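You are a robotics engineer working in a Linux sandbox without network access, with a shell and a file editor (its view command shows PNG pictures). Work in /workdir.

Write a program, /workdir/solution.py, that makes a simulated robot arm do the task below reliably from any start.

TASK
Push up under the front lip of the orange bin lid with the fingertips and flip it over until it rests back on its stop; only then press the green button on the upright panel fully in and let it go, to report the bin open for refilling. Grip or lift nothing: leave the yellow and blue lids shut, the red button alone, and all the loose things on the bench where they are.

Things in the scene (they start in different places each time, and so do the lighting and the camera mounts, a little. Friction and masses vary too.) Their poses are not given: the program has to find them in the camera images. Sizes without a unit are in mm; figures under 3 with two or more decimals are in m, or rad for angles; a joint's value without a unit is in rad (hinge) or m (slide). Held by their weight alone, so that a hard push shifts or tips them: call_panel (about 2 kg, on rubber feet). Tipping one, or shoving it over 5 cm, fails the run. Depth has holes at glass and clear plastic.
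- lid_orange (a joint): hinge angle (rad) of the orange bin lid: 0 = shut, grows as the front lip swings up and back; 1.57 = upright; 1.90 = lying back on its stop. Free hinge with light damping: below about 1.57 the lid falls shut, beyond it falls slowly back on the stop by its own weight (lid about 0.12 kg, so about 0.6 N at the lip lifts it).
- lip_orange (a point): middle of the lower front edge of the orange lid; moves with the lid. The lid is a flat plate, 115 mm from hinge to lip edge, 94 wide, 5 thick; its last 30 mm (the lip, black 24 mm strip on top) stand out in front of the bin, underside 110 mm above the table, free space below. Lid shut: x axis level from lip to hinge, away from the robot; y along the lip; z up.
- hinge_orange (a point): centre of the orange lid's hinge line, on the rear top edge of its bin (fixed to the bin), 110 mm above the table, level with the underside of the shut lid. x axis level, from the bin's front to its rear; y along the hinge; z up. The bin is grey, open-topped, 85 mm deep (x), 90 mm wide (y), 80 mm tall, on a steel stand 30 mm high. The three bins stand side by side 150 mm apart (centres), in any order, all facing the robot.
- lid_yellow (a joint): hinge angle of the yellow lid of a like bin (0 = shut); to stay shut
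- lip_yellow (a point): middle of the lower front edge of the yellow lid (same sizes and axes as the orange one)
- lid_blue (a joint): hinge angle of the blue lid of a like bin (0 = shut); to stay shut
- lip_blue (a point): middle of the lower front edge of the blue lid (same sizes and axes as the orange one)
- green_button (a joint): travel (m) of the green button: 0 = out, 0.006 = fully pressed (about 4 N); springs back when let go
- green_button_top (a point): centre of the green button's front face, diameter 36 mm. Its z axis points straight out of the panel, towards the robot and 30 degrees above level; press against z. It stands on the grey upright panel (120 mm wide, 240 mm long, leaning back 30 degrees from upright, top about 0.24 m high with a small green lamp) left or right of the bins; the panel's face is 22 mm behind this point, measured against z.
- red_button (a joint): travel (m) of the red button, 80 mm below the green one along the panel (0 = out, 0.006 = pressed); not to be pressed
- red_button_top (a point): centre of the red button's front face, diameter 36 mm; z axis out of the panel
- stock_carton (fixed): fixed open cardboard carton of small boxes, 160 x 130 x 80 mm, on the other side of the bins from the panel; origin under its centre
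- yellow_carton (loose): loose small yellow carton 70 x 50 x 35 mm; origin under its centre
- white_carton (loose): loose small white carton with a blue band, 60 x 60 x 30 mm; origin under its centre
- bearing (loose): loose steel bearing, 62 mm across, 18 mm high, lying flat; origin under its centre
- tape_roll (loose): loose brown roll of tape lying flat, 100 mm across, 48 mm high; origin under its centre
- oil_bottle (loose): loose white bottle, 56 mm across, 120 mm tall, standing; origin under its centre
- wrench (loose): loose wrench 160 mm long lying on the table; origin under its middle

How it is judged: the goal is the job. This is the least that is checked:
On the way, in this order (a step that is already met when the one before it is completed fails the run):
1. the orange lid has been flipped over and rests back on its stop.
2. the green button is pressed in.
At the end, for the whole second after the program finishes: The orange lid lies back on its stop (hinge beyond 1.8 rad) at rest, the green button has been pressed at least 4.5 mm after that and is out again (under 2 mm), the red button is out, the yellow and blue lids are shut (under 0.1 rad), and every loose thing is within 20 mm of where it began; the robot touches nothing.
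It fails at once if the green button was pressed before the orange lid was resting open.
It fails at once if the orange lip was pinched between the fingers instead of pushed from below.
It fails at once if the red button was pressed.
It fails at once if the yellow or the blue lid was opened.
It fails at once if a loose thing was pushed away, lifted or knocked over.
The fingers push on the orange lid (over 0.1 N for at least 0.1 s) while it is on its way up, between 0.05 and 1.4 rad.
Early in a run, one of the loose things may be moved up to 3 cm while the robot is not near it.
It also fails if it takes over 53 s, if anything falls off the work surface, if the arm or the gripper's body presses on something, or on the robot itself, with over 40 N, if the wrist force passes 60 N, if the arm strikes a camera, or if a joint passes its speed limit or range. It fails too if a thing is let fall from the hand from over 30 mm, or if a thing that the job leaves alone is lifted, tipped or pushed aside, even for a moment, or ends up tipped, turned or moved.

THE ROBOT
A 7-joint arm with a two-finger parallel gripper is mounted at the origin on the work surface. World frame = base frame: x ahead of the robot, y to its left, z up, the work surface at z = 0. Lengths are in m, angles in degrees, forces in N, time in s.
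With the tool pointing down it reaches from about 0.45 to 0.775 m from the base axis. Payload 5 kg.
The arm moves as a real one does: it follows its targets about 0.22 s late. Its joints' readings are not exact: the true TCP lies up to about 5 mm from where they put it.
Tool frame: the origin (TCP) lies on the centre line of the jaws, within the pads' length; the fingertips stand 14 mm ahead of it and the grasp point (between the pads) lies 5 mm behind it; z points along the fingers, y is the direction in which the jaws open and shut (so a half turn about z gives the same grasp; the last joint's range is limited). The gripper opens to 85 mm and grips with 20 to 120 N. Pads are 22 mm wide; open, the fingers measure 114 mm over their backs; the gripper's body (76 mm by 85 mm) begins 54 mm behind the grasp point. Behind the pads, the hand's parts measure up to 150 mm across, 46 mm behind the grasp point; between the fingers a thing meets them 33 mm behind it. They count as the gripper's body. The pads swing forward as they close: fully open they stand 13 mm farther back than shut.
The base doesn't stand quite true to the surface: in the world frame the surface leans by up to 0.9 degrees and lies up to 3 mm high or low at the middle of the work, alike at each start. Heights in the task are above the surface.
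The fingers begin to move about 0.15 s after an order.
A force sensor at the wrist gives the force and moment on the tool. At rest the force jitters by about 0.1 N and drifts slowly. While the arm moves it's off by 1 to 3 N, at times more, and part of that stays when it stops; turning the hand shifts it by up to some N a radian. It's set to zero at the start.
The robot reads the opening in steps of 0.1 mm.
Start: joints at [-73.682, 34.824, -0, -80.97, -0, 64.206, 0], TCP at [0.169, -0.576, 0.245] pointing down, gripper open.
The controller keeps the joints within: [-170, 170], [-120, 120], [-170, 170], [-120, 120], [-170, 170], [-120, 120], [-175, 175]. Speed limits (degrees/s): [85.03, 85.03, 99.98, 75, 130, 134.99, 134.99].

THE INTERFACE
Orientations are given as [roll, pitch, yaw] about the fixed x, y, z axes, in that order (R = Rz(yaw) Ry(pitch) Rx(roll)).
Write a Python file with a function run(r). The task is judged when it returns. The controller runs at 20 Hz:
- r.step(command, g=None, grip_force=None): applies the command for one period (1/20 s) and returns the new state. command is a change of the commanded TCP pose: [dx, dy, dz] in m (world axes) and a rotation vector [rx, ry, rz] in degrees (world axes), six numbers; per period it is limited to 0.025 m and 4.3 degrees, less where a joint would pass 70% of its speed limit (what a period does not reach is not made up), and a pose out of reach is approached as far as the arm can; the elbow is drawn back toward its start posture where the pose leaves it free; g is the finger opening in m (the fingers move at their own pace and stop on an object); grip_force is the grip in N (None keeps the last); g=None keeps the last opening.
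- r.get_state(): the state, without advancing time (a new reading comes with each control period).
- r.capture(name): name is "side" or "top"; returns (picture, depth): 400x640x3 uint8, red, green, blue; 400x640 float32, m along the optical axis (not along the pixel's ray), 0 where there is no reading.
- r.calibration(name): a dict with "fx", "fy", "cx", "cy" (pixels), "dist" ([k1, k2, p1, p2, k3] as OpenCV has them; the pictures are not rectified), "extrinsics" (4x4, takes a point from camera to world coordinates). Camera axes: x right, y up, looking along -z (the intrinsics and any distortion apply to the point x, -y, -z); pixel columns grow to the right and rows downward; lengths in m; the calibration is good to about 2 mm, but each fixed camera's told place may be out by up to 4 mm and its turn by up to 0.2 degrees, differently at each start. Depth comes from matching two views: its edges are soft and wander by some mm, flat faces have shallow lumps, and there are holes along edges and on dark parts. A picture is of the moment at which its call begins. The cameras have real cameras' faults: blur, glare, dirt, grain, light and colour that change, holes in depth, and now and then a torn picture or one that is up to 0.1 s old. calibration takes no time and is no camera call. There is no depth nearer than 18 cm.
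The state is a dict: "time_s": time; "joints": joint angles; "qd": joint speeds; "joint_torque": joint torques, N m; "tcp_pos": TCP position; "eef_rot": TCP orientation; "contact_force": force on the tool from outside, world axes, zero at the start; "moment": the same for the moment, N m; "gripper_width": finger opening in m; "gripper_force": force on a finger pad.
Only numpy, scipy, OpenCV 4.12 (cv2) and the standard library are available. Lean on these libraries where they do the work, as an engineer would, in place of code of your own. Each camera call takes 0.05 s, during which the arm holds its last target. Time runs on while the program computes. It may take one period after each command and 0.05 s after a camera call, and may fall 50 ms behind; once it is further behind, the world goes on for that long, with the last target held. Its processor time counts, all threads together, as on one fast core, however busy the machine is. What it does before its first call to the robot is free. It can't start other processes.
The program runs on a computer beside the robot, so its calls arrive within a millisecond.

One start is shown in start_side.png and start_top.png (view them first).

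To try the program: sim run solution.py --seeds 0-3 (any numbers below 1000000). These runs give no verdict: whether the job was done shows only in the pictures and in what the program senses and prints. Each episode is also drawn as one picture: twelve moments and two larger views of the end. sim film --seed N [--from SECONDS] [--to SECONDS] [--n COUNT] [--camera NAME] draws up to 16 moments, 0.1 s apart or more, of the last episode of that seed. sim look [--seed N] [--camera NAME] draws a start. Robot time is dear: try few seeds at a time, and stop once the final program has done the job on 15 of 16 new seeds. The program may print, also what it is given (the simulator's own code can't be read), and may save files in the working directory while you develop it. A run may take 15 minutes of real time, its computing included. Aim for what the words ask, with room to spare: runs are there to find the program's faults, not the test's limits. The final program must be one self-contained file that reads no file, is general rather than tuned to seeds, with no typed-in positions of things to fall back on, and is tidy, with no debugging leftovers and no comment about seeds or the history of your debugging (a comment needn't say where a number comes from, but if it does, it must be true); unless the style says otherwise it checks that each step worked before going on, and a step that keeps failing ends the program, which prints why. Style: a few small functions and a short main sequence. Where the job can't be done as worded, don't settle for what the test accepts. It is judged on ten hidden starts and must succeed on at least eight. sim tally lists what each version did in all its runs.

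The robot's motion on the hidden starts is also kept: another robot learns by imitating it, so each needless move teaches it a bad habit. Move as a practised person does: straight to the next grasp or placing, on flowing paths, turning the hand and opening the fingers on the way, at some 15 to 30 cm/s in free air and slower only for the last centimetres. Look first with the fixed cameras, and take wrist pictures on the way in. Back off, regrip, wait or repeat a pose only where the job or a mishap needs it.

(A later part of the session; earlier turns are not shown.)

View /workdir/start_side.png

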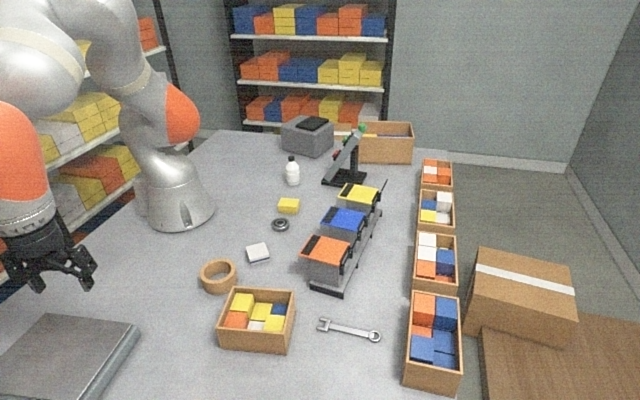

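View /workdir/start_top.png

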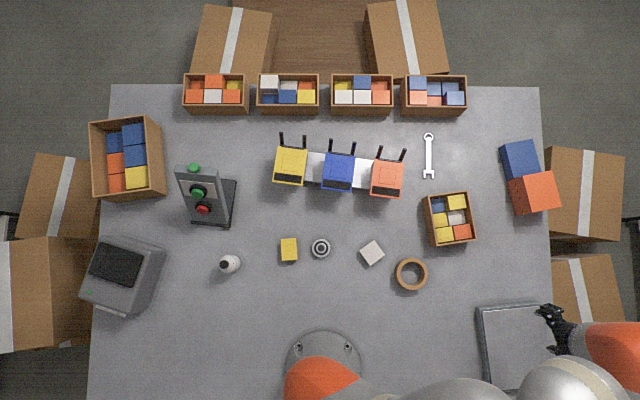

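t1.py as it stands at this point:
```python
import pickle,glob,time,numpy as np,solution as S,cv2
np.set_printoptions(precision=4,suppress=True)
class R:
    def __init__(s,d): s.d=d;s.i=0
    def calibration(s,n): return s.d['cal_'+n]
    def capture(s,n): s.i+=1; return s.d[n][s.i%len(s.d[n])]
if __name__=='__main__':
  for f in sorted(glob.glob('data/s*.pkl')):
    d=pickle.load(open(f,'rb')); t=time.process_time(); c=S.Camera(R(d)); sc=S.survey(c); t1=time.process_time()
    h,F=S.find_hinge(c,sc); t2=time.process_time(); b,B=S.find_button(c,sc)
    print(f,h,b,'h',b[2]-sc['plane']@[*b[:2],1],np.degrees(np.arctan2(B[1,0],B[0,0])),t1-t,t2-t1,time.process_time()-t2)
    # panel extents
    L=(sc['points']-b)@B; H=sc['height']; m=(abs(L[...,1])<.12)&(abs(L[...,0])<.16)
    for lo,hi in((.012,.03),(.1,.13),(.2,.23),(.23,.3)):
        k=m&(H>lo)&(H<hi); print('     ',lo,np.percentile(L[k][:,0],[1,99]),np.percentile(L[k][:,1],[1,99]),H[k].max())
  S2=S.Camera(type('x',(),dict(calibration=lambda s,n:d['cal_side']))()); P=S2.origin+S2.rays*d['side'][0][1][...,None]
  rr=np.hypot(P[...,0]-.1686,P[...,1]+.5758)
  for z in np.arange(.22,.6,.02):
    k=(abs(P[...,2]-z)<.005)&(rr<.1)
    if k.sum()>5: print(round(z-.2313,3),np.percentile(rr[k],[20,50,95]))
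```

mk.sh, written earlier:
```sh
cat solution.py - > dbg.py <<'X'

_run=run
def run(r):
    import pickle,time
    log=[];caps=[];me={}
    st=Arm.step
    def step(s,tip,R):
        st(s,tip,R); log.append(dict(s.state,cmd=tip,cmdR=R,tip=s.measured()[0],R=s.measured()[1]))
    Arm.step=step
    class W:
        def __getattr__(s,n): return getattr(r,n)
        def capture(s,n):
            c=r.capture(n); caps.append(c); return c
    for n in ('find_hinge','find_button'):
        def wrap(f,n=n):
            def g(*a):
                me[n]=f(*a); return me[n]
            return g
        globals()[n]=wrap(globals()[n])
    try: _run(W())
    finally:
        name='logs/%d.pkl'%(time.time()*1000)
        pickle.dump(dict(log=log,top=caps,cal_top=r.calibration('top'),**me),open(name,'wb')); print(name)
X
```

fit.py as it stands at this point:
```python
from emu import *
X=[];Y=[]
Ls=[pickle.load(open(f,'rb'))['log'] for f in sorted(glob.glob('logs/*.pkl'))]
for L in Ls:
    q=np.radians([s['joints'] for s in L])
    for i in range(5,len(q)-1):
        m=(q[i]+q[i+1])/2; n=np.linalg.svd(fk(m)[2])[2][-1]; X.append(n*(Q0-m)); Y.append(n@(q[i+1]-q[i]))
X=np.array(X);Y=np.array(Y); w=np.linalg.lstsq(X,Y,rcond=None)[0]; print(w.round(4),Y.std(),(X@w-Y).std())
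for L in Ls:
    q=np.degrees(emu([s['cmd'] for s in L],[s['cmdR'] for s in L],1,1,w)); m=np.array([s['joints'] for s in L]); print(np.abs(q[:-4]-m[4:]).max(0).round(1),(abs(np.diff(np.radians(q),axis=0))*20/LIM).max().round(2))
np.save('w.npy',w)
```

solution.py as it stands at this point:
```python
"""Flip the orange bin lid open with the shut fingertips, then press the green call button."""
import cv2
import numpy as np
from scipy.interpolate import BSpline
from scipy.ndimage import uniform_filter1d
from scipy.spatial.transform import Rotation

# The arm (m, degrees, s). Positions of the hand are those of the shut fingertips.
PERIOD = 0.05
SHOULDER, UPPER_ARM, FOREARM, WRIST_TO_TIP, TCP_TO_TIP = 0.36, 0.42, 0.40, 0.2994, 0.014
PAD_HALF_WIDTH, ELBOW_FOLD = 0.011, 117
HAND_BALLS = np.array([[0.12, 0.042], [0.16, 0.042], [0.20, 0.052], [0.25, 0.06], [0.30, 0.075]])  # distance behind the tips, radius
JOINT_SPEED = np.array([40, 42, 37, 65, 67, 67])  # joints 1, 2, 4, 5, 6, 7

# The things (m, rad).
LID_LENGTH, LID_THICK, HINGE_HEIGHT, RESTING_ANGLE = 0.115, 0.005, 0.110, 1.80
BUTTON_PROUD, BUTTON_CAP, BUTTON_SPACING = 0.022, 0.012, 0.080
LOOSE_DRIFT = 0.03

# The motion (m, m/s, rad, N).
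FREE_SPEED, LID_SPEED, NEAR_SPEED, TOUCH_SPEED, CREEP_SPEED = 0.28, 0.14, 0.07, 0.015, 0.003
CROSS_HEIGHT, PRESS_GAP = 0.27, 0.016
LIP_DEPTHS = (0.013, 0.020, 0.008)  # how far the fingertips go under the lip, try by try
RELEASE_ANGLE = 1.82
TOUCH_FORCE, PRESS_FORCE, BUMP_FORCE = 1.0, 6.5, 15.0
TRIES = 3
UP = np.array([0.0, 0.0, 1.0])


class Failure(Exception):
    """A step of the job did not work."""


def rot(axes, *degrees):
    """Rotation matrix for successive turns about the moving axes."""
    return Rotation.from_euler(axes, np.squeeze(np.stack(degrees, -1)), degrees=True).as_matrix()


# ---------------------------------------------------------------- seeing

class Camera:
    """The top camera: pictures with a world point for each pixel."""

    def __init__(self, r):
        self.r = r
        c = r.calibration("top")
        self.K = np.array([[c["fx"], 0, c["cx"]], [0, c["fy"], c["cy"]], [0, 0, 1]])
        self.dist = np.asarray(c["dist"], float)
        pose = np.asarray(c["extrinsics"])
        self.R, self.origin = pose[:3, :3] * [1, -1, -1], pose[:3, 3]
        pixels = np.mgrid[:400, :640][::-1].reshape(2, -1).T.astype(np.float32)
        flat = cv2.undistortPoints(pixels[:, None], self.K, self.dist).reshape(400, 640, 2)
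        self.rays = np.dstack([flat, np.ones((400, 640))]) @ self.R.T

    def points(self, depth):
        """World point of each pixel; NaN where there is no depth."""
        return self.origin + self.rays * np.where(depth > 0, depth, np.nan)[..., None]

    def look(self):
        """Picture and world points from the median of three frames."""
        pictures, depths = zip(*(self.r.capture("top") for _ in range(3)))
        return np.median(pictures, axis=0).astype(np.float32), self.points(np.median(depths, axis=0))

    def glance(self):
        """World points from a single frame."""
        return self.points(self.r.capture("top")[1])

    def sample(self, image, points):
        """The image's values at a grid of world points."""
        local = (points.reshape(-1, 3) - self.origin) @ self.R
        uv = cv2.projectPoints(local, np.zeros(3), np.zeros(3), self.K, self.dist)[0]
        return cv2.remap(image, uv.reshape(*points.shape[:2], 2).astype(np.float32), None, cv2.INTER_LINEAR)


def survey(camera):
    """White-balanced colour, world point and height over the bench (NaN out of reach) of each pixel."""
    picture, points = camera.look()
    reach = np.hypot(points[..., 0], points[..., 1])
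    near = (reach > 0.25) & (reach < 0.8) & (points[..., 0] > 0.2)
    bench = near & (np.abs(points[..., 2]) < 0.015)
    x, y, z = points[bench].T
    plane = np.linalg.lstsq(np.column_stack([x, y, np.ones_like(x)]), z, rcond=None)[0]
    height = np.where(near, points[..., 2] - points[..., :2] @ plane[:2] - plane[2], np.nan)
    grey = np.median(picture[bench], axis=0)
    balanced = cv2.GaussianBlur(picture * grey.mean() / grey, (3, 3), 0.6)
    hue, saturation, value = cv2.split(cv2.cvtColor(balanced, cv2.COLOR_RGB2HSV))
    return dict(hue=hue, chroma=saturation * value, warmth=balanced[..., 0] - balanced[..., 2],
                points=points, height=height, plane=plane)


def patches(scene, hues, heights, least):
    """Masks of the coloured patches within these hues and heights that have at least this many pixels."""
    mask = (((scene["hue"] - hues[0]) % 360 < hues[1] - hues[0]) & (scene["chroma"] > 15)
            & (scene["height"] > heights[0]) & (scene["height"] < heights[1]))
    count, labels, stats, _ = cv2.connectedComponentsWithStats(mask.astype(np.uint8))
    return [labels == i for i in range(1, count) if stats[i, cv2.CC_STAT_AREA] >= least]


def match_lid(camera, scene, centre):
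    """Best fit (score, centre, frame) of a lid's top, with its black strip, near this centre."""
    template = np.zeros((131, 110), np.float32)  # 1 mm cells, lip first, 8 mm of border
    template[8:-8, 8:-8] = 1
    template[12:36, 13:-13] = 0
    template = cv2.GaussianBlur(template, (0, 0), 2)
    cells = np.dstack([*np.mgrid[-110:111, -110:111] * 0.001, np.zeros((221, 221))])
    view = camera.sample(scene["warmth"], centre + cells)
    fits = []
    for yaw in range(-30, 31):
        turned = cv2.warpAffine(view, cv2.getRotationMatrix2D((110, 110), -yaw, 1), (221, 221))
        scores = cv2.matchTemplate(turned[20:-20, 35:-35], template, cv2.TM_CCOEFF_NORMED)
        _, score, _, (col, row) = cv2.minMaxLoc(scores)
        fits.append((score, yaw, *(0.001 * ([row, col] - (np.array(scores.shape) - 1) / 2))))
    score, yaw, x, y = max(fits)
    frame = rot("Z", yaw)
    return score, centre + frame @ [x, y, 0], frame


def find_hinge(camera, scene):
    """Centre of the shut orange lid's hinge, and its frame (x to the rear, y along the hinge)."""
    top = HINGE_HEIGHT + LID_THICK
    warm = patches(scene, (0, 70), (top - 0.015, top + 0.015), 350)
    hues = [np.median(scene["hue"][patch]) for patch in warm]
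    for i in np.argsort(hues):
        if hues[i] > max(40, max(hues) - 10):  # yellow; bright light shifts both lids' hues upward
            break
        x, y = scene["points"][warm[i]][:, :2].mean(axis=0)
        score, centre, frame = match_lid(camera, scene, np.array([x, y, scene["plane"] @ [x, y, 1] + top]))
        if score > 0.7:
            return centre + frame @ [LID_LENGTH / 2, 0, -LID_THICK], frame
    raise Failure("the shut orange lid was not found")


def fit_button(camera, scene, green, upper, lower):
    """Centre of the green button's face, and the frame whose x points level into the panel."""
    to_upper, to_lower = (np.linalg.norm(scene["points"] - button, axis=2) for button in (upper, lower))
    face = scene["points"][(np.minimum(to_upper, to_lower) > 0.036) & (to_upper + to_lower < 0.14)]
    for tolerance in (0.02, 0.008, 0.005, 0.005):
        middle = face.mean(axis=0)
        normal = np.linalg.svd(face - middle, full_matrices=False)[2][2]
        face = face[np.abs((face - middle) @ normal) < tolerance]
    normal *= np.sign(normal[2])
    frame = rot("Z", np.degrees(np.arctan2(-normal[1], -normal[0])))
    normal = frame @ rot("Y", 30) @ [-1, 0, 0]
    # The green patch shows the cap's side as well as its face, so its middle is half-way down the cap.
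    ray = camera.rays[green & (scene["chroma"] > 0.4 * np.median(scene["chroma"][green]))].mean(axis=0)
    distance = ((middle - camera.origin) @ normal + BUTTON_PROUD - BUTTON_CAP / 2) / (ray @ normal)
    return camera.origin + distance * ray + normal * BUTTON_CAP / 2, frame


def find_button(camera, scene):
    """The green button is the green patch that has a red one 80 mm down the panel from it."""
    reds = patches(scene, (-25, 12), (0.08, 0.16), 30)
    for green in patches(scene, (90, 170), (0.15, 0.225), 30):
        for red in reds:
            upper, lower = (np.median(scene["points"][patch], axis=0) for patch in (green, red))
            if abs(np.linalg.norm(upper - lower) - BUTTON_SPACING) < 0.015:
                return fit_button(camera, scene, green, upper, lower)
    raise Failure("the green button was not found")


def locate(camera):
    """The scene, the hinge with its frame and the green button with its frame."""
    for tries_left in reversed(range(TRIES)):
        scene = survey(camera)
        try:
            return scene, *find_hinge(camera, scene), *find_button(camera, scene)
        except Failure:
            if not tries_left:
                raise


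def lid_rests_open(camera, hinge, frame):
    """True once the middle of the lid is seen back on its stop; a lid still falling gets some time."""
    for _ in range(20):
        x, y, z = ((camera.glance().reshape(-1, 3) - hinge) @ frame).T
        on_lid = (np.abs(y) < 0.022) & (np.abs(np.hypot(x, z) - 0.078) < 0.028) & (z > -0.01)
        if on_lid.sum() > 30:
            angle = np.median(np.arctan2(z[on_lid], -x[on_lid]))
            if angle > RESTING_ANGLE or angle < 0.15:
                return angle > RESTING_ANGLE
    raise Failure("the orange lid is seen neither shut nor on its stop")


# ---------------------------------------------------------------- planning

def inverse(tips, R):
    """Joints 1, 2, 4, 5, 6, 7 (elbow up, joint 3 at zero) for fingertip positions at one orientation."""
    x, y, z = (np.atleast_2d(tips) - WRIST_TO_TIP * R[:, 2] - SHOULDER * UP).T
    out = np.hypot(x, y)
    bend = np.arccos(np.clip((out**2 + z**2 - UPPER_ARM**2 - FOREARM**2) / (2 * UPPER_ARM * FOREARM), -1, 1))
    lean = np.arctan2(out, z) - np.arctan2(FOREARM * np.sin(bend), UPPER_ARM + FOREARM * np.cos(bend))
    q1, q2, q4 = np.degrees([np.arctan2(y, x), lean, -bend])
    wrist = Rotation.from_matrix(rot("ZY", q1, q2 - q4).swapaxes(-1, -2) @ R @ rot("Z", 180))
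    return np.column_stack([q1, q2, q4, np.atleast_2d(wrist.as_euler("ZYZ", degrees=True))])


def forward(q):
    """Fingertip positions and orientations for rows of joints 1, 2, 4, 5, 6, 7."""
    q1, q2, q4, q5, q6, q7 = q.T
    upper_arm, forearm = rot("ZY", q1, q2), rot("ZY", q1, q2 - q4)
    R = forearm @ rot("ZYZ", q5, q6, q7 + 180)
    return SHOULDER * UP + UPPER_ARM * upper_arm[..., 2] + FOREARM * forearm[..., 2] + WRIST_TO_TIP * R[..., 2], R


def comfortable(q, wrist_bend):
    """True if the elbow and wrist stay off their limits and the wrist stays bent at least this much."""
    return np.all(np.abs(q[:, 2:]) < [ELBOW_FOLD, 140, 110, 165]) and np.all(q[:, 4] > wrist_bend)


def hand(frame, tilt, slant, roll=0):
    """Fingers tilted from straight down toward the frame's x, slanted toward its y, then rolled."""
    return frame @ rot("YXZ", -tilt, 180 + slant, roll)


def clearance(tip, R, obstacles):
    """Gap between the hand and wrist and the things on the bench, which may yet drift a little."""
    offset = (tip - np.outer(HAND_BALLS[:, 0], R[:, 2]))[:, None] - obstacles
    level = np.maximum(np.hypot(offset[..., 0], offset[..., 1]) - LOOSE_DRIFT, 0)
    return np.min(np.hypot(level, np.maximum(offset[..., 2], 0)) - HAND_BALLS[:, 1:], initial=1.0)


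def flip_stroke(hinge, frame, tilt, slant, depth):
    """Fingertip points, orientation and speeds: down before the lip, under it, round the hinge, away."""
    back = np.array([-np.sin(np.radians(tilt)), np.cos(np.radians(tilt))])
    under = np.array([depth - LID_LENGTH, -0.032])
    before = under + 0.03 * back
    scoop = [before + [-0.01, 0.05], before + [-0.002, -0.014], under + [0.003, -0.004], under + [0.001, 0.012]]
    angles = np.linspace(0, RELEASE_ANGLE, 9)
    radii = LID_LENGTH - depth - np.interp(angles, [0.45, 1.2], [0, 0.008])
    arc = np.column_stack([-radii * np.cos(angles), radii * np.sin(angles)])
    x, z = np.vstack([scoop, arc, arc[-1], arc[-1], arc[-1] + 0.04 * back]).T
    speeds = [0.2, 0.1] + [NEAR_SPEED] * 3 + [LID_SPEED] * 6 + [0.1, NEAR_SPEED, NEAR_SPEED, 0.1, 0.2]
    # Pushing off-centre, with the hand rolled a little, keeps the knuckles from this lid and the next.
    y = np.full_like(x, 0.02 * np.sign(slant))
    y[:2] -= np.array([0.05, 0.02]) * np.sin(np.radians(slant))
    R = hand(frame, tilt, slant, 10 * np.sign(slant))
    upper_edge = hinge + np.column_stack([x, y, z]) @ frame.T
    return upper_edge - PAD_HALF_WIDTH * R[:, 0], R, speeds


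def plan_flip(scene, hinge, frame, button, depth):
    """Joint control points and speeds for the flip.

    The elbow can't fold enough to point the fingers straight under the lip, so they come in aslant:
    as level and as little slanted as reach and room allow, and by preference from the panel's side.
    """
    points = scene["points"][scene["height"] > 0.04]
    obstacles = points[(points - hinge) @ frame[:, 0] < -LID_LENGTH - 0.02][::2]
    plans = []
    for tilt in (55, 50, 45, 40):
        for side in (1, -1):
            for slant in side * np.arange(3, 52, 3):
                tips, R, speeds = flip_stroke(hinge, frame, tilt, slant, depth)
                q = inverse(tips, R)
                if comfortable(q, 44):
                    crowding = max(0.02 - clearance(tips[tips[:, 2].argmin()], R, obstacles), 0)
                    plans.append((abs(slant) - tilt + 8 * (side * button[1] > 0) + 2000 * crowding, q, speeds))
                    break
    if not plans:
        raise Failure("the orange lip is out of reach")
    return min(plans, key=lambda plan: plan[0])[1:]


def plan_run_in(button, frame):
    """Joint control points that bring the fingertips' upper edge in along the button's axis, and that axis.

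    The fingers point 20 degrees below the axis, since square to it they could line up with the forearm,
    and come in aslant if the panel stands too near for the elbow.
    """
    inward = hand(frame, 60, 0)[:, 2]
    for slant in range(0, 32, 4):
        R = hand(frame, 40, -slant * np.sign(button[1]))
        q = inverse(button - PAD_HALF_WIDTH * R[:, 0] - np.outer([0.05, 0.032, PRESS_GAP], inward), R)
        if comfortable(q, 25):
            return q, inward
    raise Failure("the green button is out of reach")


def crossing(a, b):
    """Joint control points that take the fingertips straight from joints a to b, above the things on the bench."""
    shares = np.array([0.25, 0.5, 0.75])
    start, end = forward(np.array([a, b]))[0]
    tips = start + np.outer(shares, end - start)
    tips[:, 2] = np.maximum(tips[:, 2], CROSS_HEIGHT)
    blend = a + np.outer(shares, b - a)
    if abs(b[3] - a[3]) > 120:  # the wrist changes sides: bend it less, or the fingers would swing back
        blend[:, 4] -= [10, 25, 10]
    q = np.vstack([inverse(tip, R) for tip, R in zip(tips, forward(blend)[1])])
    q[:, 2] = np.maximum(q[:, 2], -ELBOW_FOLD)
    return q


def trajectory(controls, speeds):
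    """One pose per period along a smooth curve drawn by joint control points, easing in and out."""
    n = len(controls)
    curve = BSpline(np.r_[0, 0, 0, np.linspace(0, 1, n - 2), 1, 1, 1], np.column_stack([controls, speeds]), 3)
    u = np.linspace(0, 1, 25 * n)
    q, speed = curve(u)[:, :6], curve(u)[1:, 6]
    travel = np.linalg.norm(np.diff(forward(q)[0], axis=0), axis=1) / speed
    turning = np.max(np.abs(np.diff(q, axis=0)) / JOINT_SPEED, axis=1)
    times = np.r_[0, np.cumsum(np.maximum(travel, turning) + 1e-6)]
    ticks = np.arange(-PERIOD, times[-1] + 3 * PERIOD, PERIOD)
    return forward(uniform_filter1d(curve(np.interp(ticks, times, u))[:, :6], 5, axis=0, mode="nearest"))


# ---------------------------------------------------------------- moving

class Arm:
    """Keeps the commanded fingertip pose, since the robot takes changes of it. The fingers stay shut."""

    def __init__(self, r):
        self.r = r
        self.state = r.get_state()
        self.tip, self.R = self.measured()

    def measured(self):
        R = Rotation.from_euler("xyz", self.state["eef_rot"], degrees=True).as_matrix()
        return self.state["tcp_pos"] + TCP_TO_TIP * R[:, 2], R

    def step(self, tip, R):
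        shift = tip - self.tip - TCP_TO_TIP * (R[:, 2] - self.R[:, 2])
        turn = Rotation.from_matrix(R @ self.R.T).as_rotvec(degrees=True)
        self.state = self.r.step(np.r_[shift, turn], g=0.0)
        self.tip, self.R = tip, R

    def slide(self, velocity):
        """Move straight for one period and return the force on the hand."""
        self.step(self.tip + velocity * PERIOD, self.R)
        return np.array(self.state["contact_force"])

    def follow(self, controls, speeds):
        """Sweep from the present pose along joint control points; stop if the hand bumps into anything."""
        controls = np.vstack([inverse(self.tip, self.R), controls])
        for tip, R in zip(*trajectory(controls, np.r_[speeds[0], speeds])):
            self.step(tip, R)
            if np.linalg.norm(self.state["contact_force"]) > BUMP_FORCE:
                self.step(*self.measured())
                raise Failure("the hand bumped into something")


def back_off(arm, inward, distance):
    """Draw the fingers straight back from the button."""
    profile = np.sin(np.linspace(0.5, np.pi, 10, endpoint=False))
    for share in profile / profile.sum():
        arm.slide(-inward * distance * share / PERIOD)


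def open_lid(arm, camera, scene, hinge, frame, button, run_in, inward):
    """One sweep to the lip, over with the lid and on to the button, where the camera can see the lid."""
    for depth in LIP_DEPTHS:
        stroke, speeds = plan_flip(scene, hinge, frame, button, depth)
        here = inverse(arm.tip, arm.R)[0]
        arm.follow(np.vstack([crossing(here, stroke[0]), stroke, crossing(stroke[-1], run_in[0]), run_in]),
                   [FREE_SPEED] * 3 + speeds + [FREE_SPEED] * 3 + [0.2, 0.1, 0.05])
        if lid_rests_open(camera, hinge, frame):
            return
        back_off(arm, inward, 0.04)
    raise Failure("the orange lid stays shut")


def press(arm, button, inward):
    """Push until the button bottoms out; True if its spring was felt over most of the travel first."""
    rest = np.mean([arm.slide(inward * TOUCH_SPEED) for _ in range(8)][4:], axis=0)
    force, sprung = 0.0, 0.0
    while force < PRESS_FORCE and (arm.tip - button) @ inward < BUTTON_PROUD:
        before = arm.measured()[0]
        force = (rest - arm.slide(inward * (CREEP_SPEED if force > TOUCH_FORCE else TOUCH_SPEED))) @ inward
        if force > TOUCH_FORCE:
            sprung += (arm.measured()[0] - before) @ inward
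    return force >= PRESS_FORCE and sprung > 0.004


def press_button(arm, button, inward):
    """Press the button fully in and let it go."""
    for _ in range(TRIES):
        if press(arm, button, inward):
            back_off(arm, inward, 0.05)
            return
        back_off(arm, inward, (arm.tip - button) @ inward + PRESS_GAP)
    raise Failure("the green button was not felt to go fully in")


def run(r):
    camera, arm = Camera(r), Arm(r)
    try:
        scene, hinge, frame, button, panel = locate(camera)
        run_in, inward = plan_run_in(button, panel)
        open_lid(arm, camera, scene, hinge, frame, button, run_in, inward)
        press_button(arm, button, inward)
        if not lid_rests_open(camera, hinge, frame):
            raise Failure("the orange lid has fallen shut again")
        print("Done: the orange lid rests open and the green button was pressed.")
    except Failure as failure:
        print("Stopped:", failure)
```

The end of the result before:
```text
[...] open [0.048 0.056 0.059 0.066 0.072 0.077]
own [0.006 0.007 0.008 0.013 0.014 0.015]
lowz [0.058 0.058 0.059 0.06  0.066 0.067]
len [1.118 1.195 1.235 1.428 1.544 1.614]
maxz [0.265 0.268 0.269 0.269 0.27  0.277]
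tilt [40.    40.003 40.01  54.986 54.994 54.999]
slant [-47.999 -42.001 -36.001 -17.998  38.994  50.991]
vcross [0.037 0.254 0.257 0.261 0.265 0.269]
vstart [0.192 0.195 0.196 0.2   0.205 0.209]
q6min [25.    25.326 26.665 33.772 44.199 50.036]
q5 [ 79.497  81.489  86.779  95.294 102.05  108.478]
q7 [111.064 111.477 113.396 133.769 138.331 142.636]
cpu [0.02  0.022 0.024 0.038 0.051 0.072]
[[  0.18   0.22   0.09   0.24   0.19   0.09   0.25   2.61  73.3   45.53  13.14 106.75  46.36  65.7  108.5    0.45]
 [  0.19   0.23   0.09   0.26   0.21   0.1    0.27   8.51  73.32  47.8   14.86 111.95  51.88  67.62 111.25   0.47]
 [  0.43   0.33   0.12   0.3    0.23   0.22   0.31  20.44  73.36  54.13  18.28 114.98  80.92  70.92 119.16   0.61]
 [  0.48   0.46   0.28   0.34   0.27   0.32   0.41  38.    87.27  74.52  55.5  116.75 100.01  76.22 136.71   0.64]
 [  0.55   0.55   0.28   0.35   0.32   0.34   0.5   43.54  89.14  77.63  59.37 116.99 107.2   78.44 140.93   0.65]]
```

```bash
cd /workdir; python3 - <<'E'
s=open('solution.py').read()
a=s.index('HAND_BALLS ='); b=s.index('# The things')
s=s[:a]+'''JOINT_SPEED = np.array([40, 42, 37, 65, 67, 67])  # about half the limits of joints 1, 2, 4, 5, 6, 7
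# Balls that stand for the hand and wrist: distance behind the fingertips, radius.
HAND_BALLS = np.array([[0.12, 0.042], [0.16, 0.042], [0.20, 0.052], [0.25, 0.06], [0.30, 0.075]])

'''+s[b:]
open('solution.py','w').write(s)
E
sh mk.sh; sim run dbg.py --seeds 13,17,28,38 | grep -v logs/; python3 rep.py 4
```

```text
seed 13: ran (14.04 s, 0.14 s of it while the program computed)
  peaks (forces smoothed over 0.04 s; joint_speed as a share of its limit): {'wrist_N': 8.53, 'joint_speed': 0.53}
  printed:
    Done: the orange lid rests open and the green button was pressed.
seed 17: ran (14.96 s, 0.21 s of it while the program computed)
  peaks (forces smoothed over 0.04 s; joint_speed as a share of its limit): {'wrist_N': 9.14, 'joint_speed': 0.55}
  printed:
    Done: the orange lid rests open and the green button was pressed.
seed 28: ran (15.04 s, 0.09 s of it while the program computed)
  peaks (forces smoothed over 0.04 s; joint_speed as a share of its limit): {'wrist_N': 9.94, 'joint_speed': 0.54}
  printed:
    Done: the orange lid rests open and the green button was pressed.
seed 38: ran (13.6 s, 0.15 s of it while the program computed)
  peaks (forces smoothed over 0.04 s; joint_speed as a share of its limit): {'wrist_N': 8.15, 'joint_speed': 0.57}
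  printed:
    Done: the orange lid rests open and the green button was pressed.
seed 13 drawn, picture: /workdir/pics/film_21_13.png
seed 17 drawn, picture: /workdir/pics/film_21_17.png
seed 28 drawn, picture: /workdir/pics/film_21_28.png
seed 38 drawn, picture: /workdir/pics/film_21_38.png
4 run
816280.pkl hinge [692.9 185.9 112.7] btn [ 494.8 -377.4  201.8] hues [17, 40] score 0.96 [(93, 21, 133), (123, 40, 358)] ang [1.89, 1.88]
    tilt 55 slant -18 contact [-108.1  -21.6  -19.7] end [  7.6 -22.4  85.9] gt 1.45 Fmax 2.7 touch -0.4 stop 5.8 lat 10.3 Fp 10.8
    qmax [ 79.0  53.0  33.0 113.0  95.0  71.0 134.0] q6min 16 qd% [54.0 21.0 20.0 29.0 33.0 15.0 47.0]
817060.pkl hinge [649.2   1.2 109.4] btn [ 503.1 -413.6  195.8] hues [45, 20] score 0.96 [(119, 36, 131), (142, 58, 346)] ang [1.9, 1.89]
    tilt 55 slant -42 contact [-108.6  -21.1  -19.1] end [  7.0 -21.9  86.5] gt 1.40 Fmax 2.5 touch -5.7 stop 0.2 lat 10.3 Fp 8.6
    qmax [ 79.0  57.0  31.0 115.0  87.0  75.0 132.0] q6min 22 qd% [53.0 25.0 21.0 25.0 32.0 22.0 49.0]
817084.pkl hinge [ 663.5 -169.6  114.6] btn [510.7 375.0 188.0] hues [22, 51] score 0.96 [(133, 36, 131), (134, 54, 1)] ang [1.91, 1.94]
    tilt 55 slant 24 contact [-108.1   21.5  -16.1] end [ 7.5 22.3 86.1] gt 1.40 Fmax 2.1 touch -1.2 stop 4.9 lat 10.4 Fp 8.4
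    qmax [ 86.0  70.0  52.0 115.0  59.0  70.0 122.0] q6min 13 qd% [57.0 37.0 27.0 29.0 30.0 31.0 46.0]
817721.pkl hinge [677.0 120.7 106.3] btn [ 508.6 -381.6  190.5] hues [18, 48] score 0.96 [(148, 53, 130), (143, 66, 1)] ang [1.9, 1.91]
    tilt 55 slant -30 contact [-108.1  -21.5  -12.3] end [  7.2 -22.2  86.1] gt 1.35 Fmax 2.6 touch -1.1 stop 5.2 lat 10.3 Fp 9.4
    qmax [ 79.0  54.0  36.0 114.0  96.0  73.0 134.0] q6min 14 qd% [55.0 22.0 22.0 27.0 35.0 20.0 48.0]
```

```bash
cd /workdir; sed -i 's/max(40, max(hues) - 10)/max(33, max(hues) - 10)/' solution.py; cat > rob.py <<'E'
import pickle,glob,numpy as np
from t1 import R
src=open('solution.py').read(); rng=np.random.default_rng(0)
D=[pickle.load(open(f,'rb')) for f in sorted(glob.glob('logs/*.pkl'))+sorted(glob.glob('data/*.pkl'))]
ref={}
for thr in (15,10,7):
    S={}; exec(src.replace('["chroma"] > 15','["chroma"] > %d'%thr),S)
    for keep,noise in ((1,0),(.55,4),(.4,4),(1,10)):
        e=[];bad=0
        for i,d in enumerate(D):
            dd=dict(d,top=[(np.clip(a*keep+(1-keep)*130+rng.normal(0,noise,a.shape),0,255).astype('u1'),z) for a,z in d['top'][:3]])
            try: _,h,F,b,B=S['locate'](S['Camera'](R(dd)))
            except S['Failure'] as x: bad+=1; continue
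            ref.setdefault(i,(h,b)); e.append([np.linalg.norm(h-ref[i][0]),np.linalg.norm(b-ref[i][1])])
        print(thr,keep,noise,'fail',bad,'of',len(D),(np.max(e,0)*1000).round(1))
E
python3 rob.py
```

```text
15 1 0 fail 0 of 21 [0. 0.]
15 0.55 4 fail 0 of 21 [1.2 6.6]
15 0.4 4 fail 3 of 21 [1.  7.5]
15 1 10 fail 0 of 21 [1.1 1.5]
10 1 0 fail 0 of 21 [1.  1.5]
10 0.55 4 fail 0 of 21 [1.3 3.1]
10 0.4 4 fail 0 of 21 [1.3 7.9]
10 1 10 fail 0 of 21 [1.1 1.9]
7 1 0 fail 0 of 21 [1.  1.7]
7 0.55 4 fail 0 of 21 [1.1 1.6]
7 0.4 4 fail 0 of 21 [0.9 1.8]
7 1 10 fail 0 of 21 [1.  3.9]
```

```bash
cd /workdir; sed -i 's/\["chroma"\] > 15/["chroma"] > 9/' solution.py; for s in 500-503 504-507; do sim run solution.py --seeds $s; done
```

```text
seed 500: ran (13.12 s, 0.17 s of it while the program computed)
  peaks (forces smoothed over 0.04 s; joint_speed as a share of its limit): {'wrist_N': 8.99, 'joint_speed': 0.48}
  printed:
    Done: the orange lid rests open and the green button was pressed.
seed 501: ran (15.23 s, 0.13 s of it while the program computed)
  peaks (forces smoothed over 0.04 s; joint_speed as a share of its limit): {'wrist_N': 9.86, 'joint_speed': 0.52}
  printed:
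    Done: the orange lid rests open and the green button was pressed.
seed 502: ran (13.62 s, 0.12 s of it while the program computed)
  peaks (forces smoothed over 0.04 s; joint_speed as a share of its limit): {'wrist_N': 8.19, 'joint_speed': 0.56}
  printed:
    Done: the orange lid rests open and the green button was pressed.
seed 503: ran (13.84 s, 0.14 s of it while the program computed)
  peaks (forces smoothed over 0.04 s; joint_speed as a share of its limit): {'wrist_N': 9.89, 'joint_speed': 0.58}
  printed:
    Done: the orange lid rests open and the green button was pressed.
seed 500 drawn, picture: /workdir/pics/film_25_500.png
seed 501 drawn, picture: /workdir/pics/film_25_501.png
seed 502 drawn, picture: /workdir/pics/film_25_502.png
seed 503 drawn, picture: /workdir/pics/film_25_503.png
4 run
seed 504: ran (11.47 s, 0.23 s of it while the program computed)
  peaks (forces smoothed over 0.04 s; joint_speed as a share of its limit): {'wrist_N': 8.58, 'joint_speed': 0.4}
  printed:
    Done: the orange lid rests open and the green button was pressed.
seed 505: ran (12.7 s, 0.15 s of it while the program computed)
  peaks (forces smoothed over 0.04 s; joint_speed as a share of its limit): {'wrist_N': 10.77, 'joint_speed': 0.35}
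  printed:
    Done: the orange lid rests open and the green button was pressed.
seed 506: ran (14.77 s, 0.12 s of it while the program computed)
  peaks (forces smoothed over 0.04 s; joint_speed as a share of its limit): {'wrist_N': 8.89, 'joint_speed': 0.54}
  printed:
    Done: the orange lid rests open and the green button was pressed.
seed 507: ran (13.14 s, 0.14 s of it while the program computed)
  peaks (forces smoothed over 0.04 s; joint_speed as a share of its limit): {'wrist_N': 8.3, 'joint_speed': 0.49}
  printed:
    Done: the orange lid rests open and the green button was pressed.
seed 504 drawn, picture: /workdir/pics/film_29_504.png
seed 505 drawn, picture: /workdir/pics/film_29_505.png
seed 506 drawn, picture: /workdir/pics/film_29_506.png
seed 507 drawn, picture: /workdir/pics/film_29_507.png
4 run
```

```bash
cd /workdir; for s in 508-511 512-515; do sim run solution.py --seeds $s | grep -v drawn; done
python3 - <<'E'
import cv2,glob,numpy as np
T=[]
for s in range(500,516):
    I=cv2.imread(glob.glob(f'pics/film_*_{s}.png')[0])
    first=cv2.resize(I[40:200,50:250],(300,240),interpolation=cv2.INTER_CUBIC)
    last=cv2.resize(I[675+80:675+400,700:1100],(300,240),interpolation=cv2.INTER_AREA)
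    top=cv2.resize(I[675+120:675+340,110:500],(425,240))
    t=np.hstack([first,last,top]); cv2.putText(t,str(s),(5,20),0,.7,(0,255,255),2); T.append(t)
for k in (0,1): cv2.imwrite(f'pics/end{k}.png',np.vstack([np.hstack(T[8*k+i:8*k+i+2]) for i in range(0,8,2)]))
E
```

View /workdir/pics/end0.png

View /workdir/pics/end1.png

```text
seed 508: ran (14.97 s, 0.22 s of it while the program computed)
  peaks (forces smoothed over 0.04 s; joint_speed as a share of its limit): {'wrist_N': 8.77, 'joint_speed': 0.56}
  printed:
    Done: the orange lid rests open and the green button was pressed.
seed 509: ran (14.07 s, 0.23 s of it while the program computed)
  peaks (forces smoothed over 0.04 s; joint_speed as a share of its limit): {'wrist_N': 9.72, 'joint_speed': 0.57}
  printed:
    Done: the orange lid rests open and the green button was pressed.
seed 510: ran (15.05 s, 0.15 s of it while the program computed)
  peaks (forces smoothed over 0.04 s; joint_speed as a share of its limit): {'wrist_N': 9.29, 'joint_speed': 0.52}
  printed:
    Done: the orange lid rests open and the green button was pressed.
seed 511: ran (13.02 s, 0.17 s of it while the program computed)
  peaks (forces smoothed over 0.04 s; joint_speed as a share of its limit): {'wrist_N': 9.81, 'joint_speed': 0.46}
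  printed:
    Done: the orange lid rests open and the green button was pressed.
4 run
seed 512: ran (13.28 s, 0.08 s of it while the program computed)
  peaks (forces smoothed over 0.04 s; joint_speed as a share of its limit): {'wrist_N': 9.23, 'joint_speed': 0.45}
  printed:
    Done: the orange lid rests open and the green button was pressed.
seed 513: ran (13.17 s, 0.22 s of it while the program computed)
  peaks (forces smoothed over 0.04 s; joint_speed as a share of its limit): {'wrist_N': 8.67, 'joint_speed': 0.47}
  printed:
    Done: the orange lid rests open and the green button was pressed.
seed 514: ran (13.11 s, 0.11 s of it while the program computed)
  peaks (forces smoothed over 0.04 s; joint_speed as a share of its limit): {'wrist_N': 9.37, 'joint_speed': 0.45}
  printed:
    Done: the orange lid rests open and the green button was pressed.
seed 515: ran (13.67 s, 0.23 s of it while the program computed)
  peaks (forces smoothed over 0.04 s; joint_speed as a share of its limit): {'wrist_N': 8.21, 'joint_speed': 0.54}
  printed:
    Done: the orange lid rests open and the green button was pressed.
4 run
```

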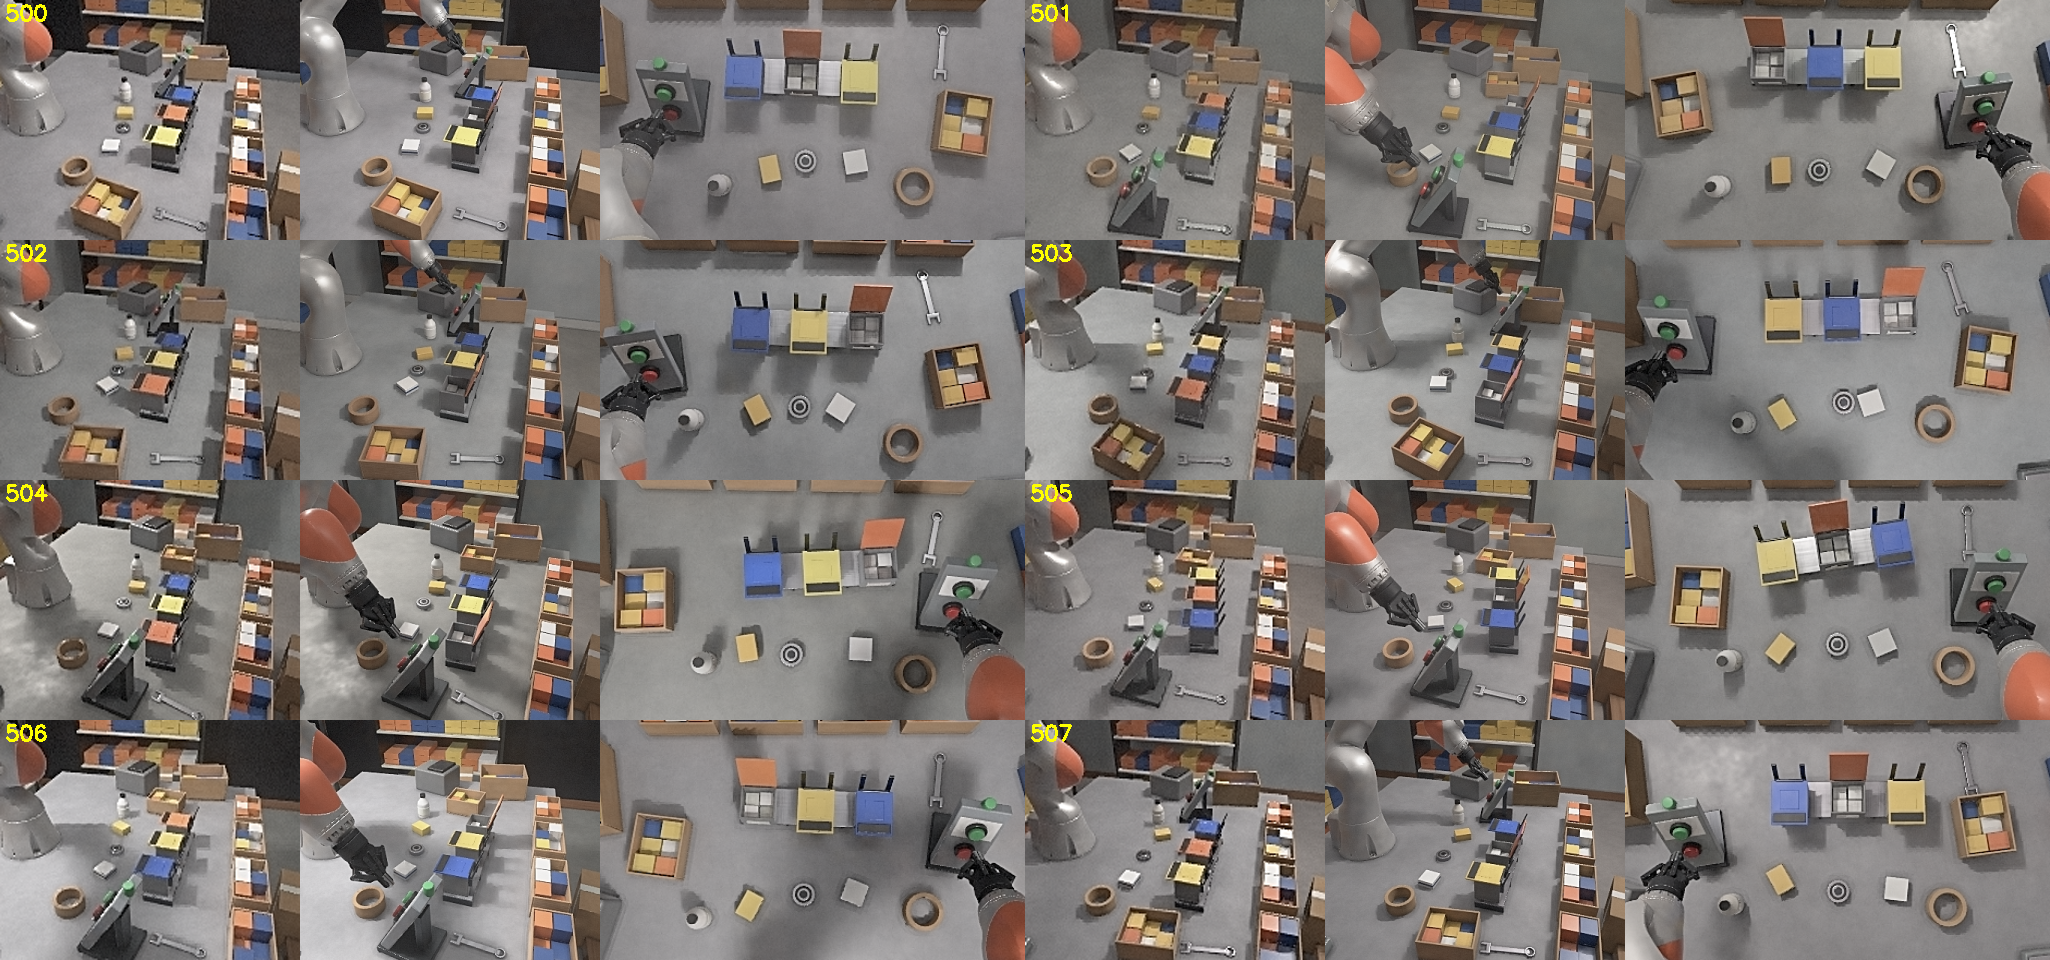

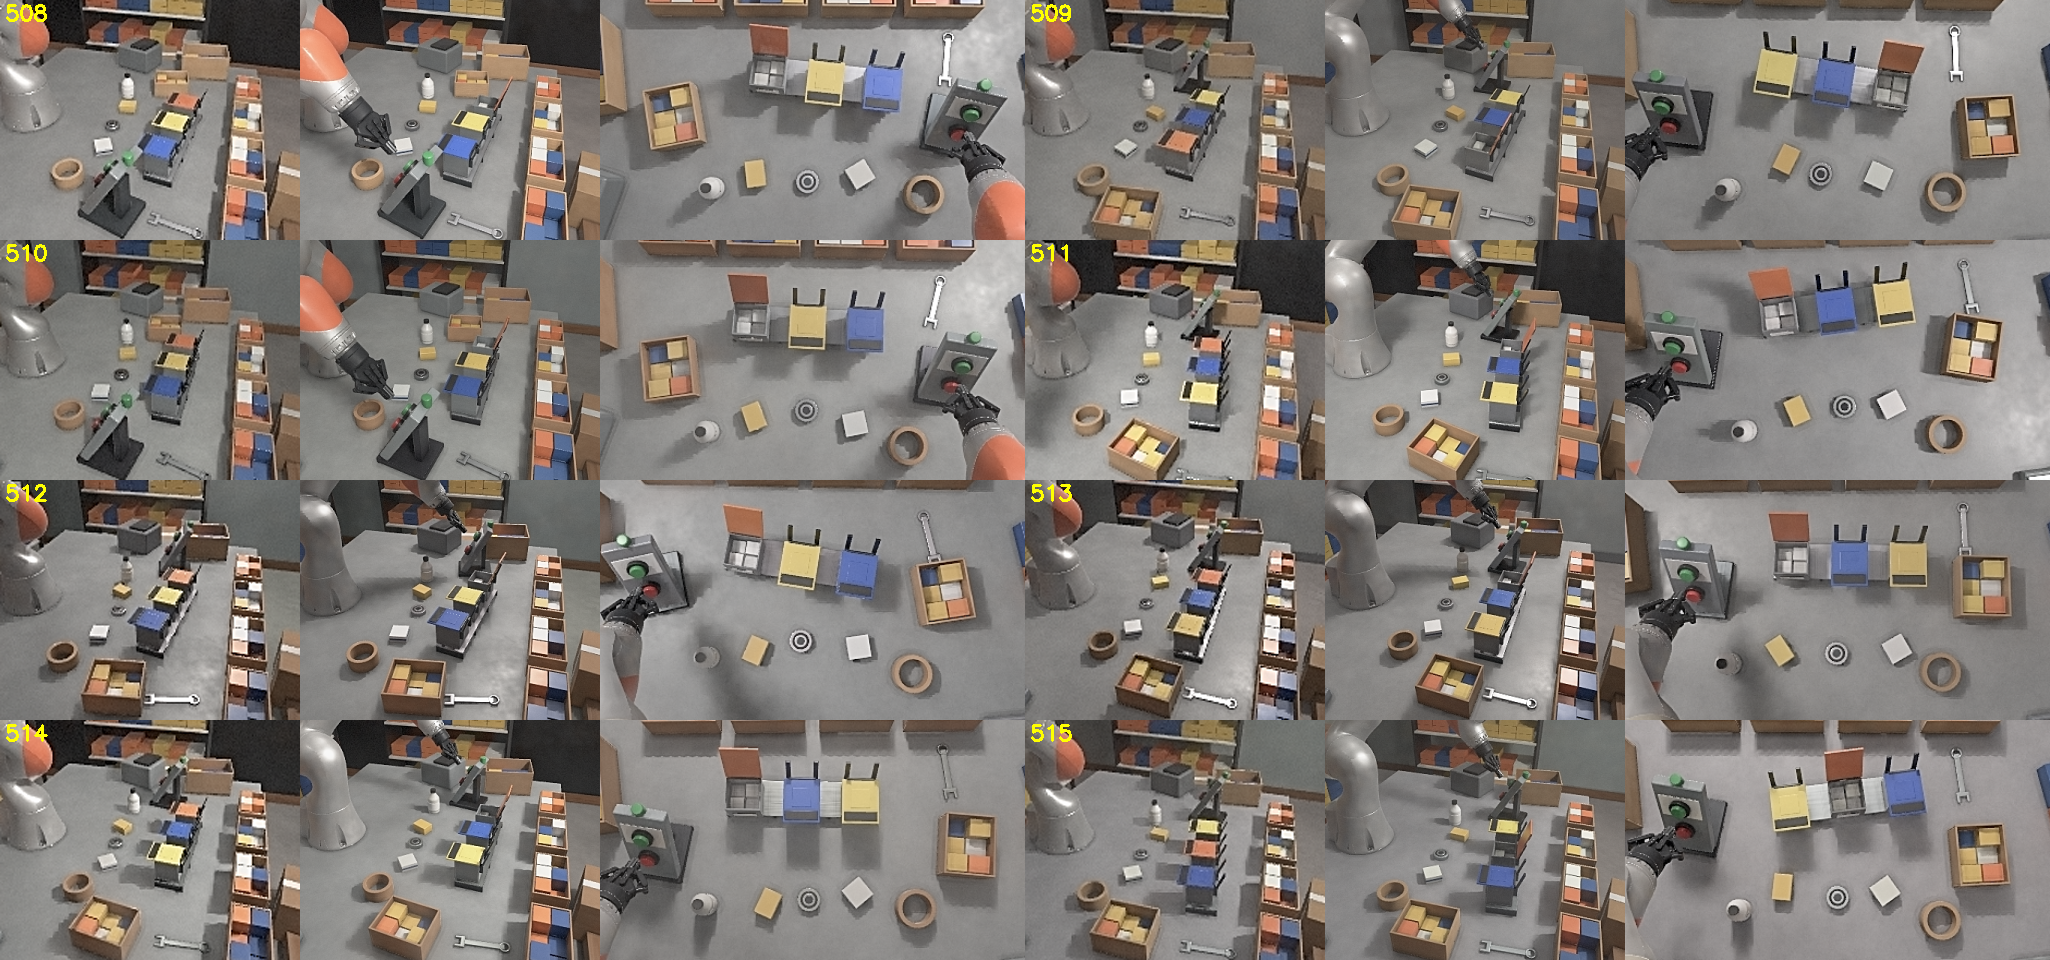

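```bash
cd /workdir; sim tally | tail -20; grep -nE "print|global|seed|open\(" solution.py; sed -n 1,30p solution.py; wc -l solution.py; mkdir -p dev; mv an.py dbg.py emu.py fit.py geo.py mc.py miss.py mk.sh probe.py rep.py rob.py t1.py v.py v2.py v3.py w.npy data logs dev/; ls
```

```text
version 1, probe.py: 6 runs, on seeds 0-5; peak wrist force 0 N, highest fall 0 mm, largest shift of a thing to be left alone 0 mm
version 2, dbg.py: 1 runs, on seeds 0; peak wrist force 22 N, highest fall 0 mm, largest shift of a thing to be left alone 0 mm
version 3, dbg.py: 5 runs, on seeds 11,18,21,31-32; peak wrist force 11 N, highest fall 0 mm, largest shift of a thing to be left alone 0 mm
version 4, dbg.py: 4 runs, on seeds 4,10,27,32; peak wrist force 11 N, highest fall 0 mm, largest shift of a thing to be left alone 0 mm
version 5, miss.py: 1 runs, on seeds 19; peak wrist force 8 N, highest fall 0 mm, largest shift of a thing to be left alone 0 mm
version 6, dbg.py: 4 runs, on seeds 13,17,28,38; peak wrist force 10 N, highest fall 0 mm, largest shift of a thing to be left alone 0 mm
version 7, solution.py as it stands: 16 runs, on seeds 500-515; peak wrist force 11 N, highest fall 0 mm, largest shift of a thing to be left alone 0 mm
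173:def lid_rests_open(camera, hinge, frame):
356:        if lid_rests_open(camera, hinge, frame):
391:        if not lid_rests_open(camera, hinge, frame):
393:        print("Done: the orange lid rests open and the green button was pressed.")
395:        print("Stopped:", failure)
"""Flip the orange bin lid open with the shut fingertips, then press the green call button."""
import cv2
import numpy as np
from scipy.interpolate import BSpline
from scipy.ndimage import uniform_filter1d
from scipy.spatial.transform import Rotation

# The arm (m, degrees, s). Positions of the hand are those of the shut fingertips.
PERIOD = 0.05
SHOULDER, UPPER_ARM, FOREARM, WRIST_TO_TIP, TCP_TO_TIP = 0.36, 0.42, 0.40, 0.2994, 0.014
PAD_HALF_WIDTH, ELBOW_FOLD = 0.011, 117
JOINT_SPEED = np.array([40, 42, 37, 65, 67, 67])  # about half the limits of joints 1, 2, 4, 5, 6, 7
# Balls that stand for the hand and wrist: distance behind the fingertips, radius.
HAND_BALLS = np.array([[0.12, 0.042], [0.16, 0.042], [0.20, 0.052], [0.25, 0.06], [0.30, 0.075]])

# The things (m, rad).
LID_LENGTH, LID_THICK, HINGE_HEIGHT, RESTING_ANGLE = 0.115, 0.005, 0.110, 1.80
BUTTON_PROUD, BUTTON_CAP, BUTTON_SPACING = 0.022, 0.012, 0.080
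LOOSE_DRIFT = 0.03

# The motion (m, m/s, rad, N).
FREE_SPEED, LID_SPEED, NEAR_SPEED, TOUCH_SPEED, CREEP_SPEED = 0.28, 0.14, 0.07, 0.015, 0.003
CROSS_HEIGHT, PRESS_GAP = 0.27, 0.016
LIP_DEPTHS = (0.013, 0.020, 0.008)  # how far the fingertips go under the lip, try by try
RELEASE_ANGLE = 1.82
TOUCH_FORCE, PRESS_FORCE, BUMP_FORCE = 1.0, 6.5, 15.0
TRIES = 3
UP = np.array([0.0, 0.0, 1.0])


395 solution.py
dev
pics
solution.py
start_side.png
start_top.png
```

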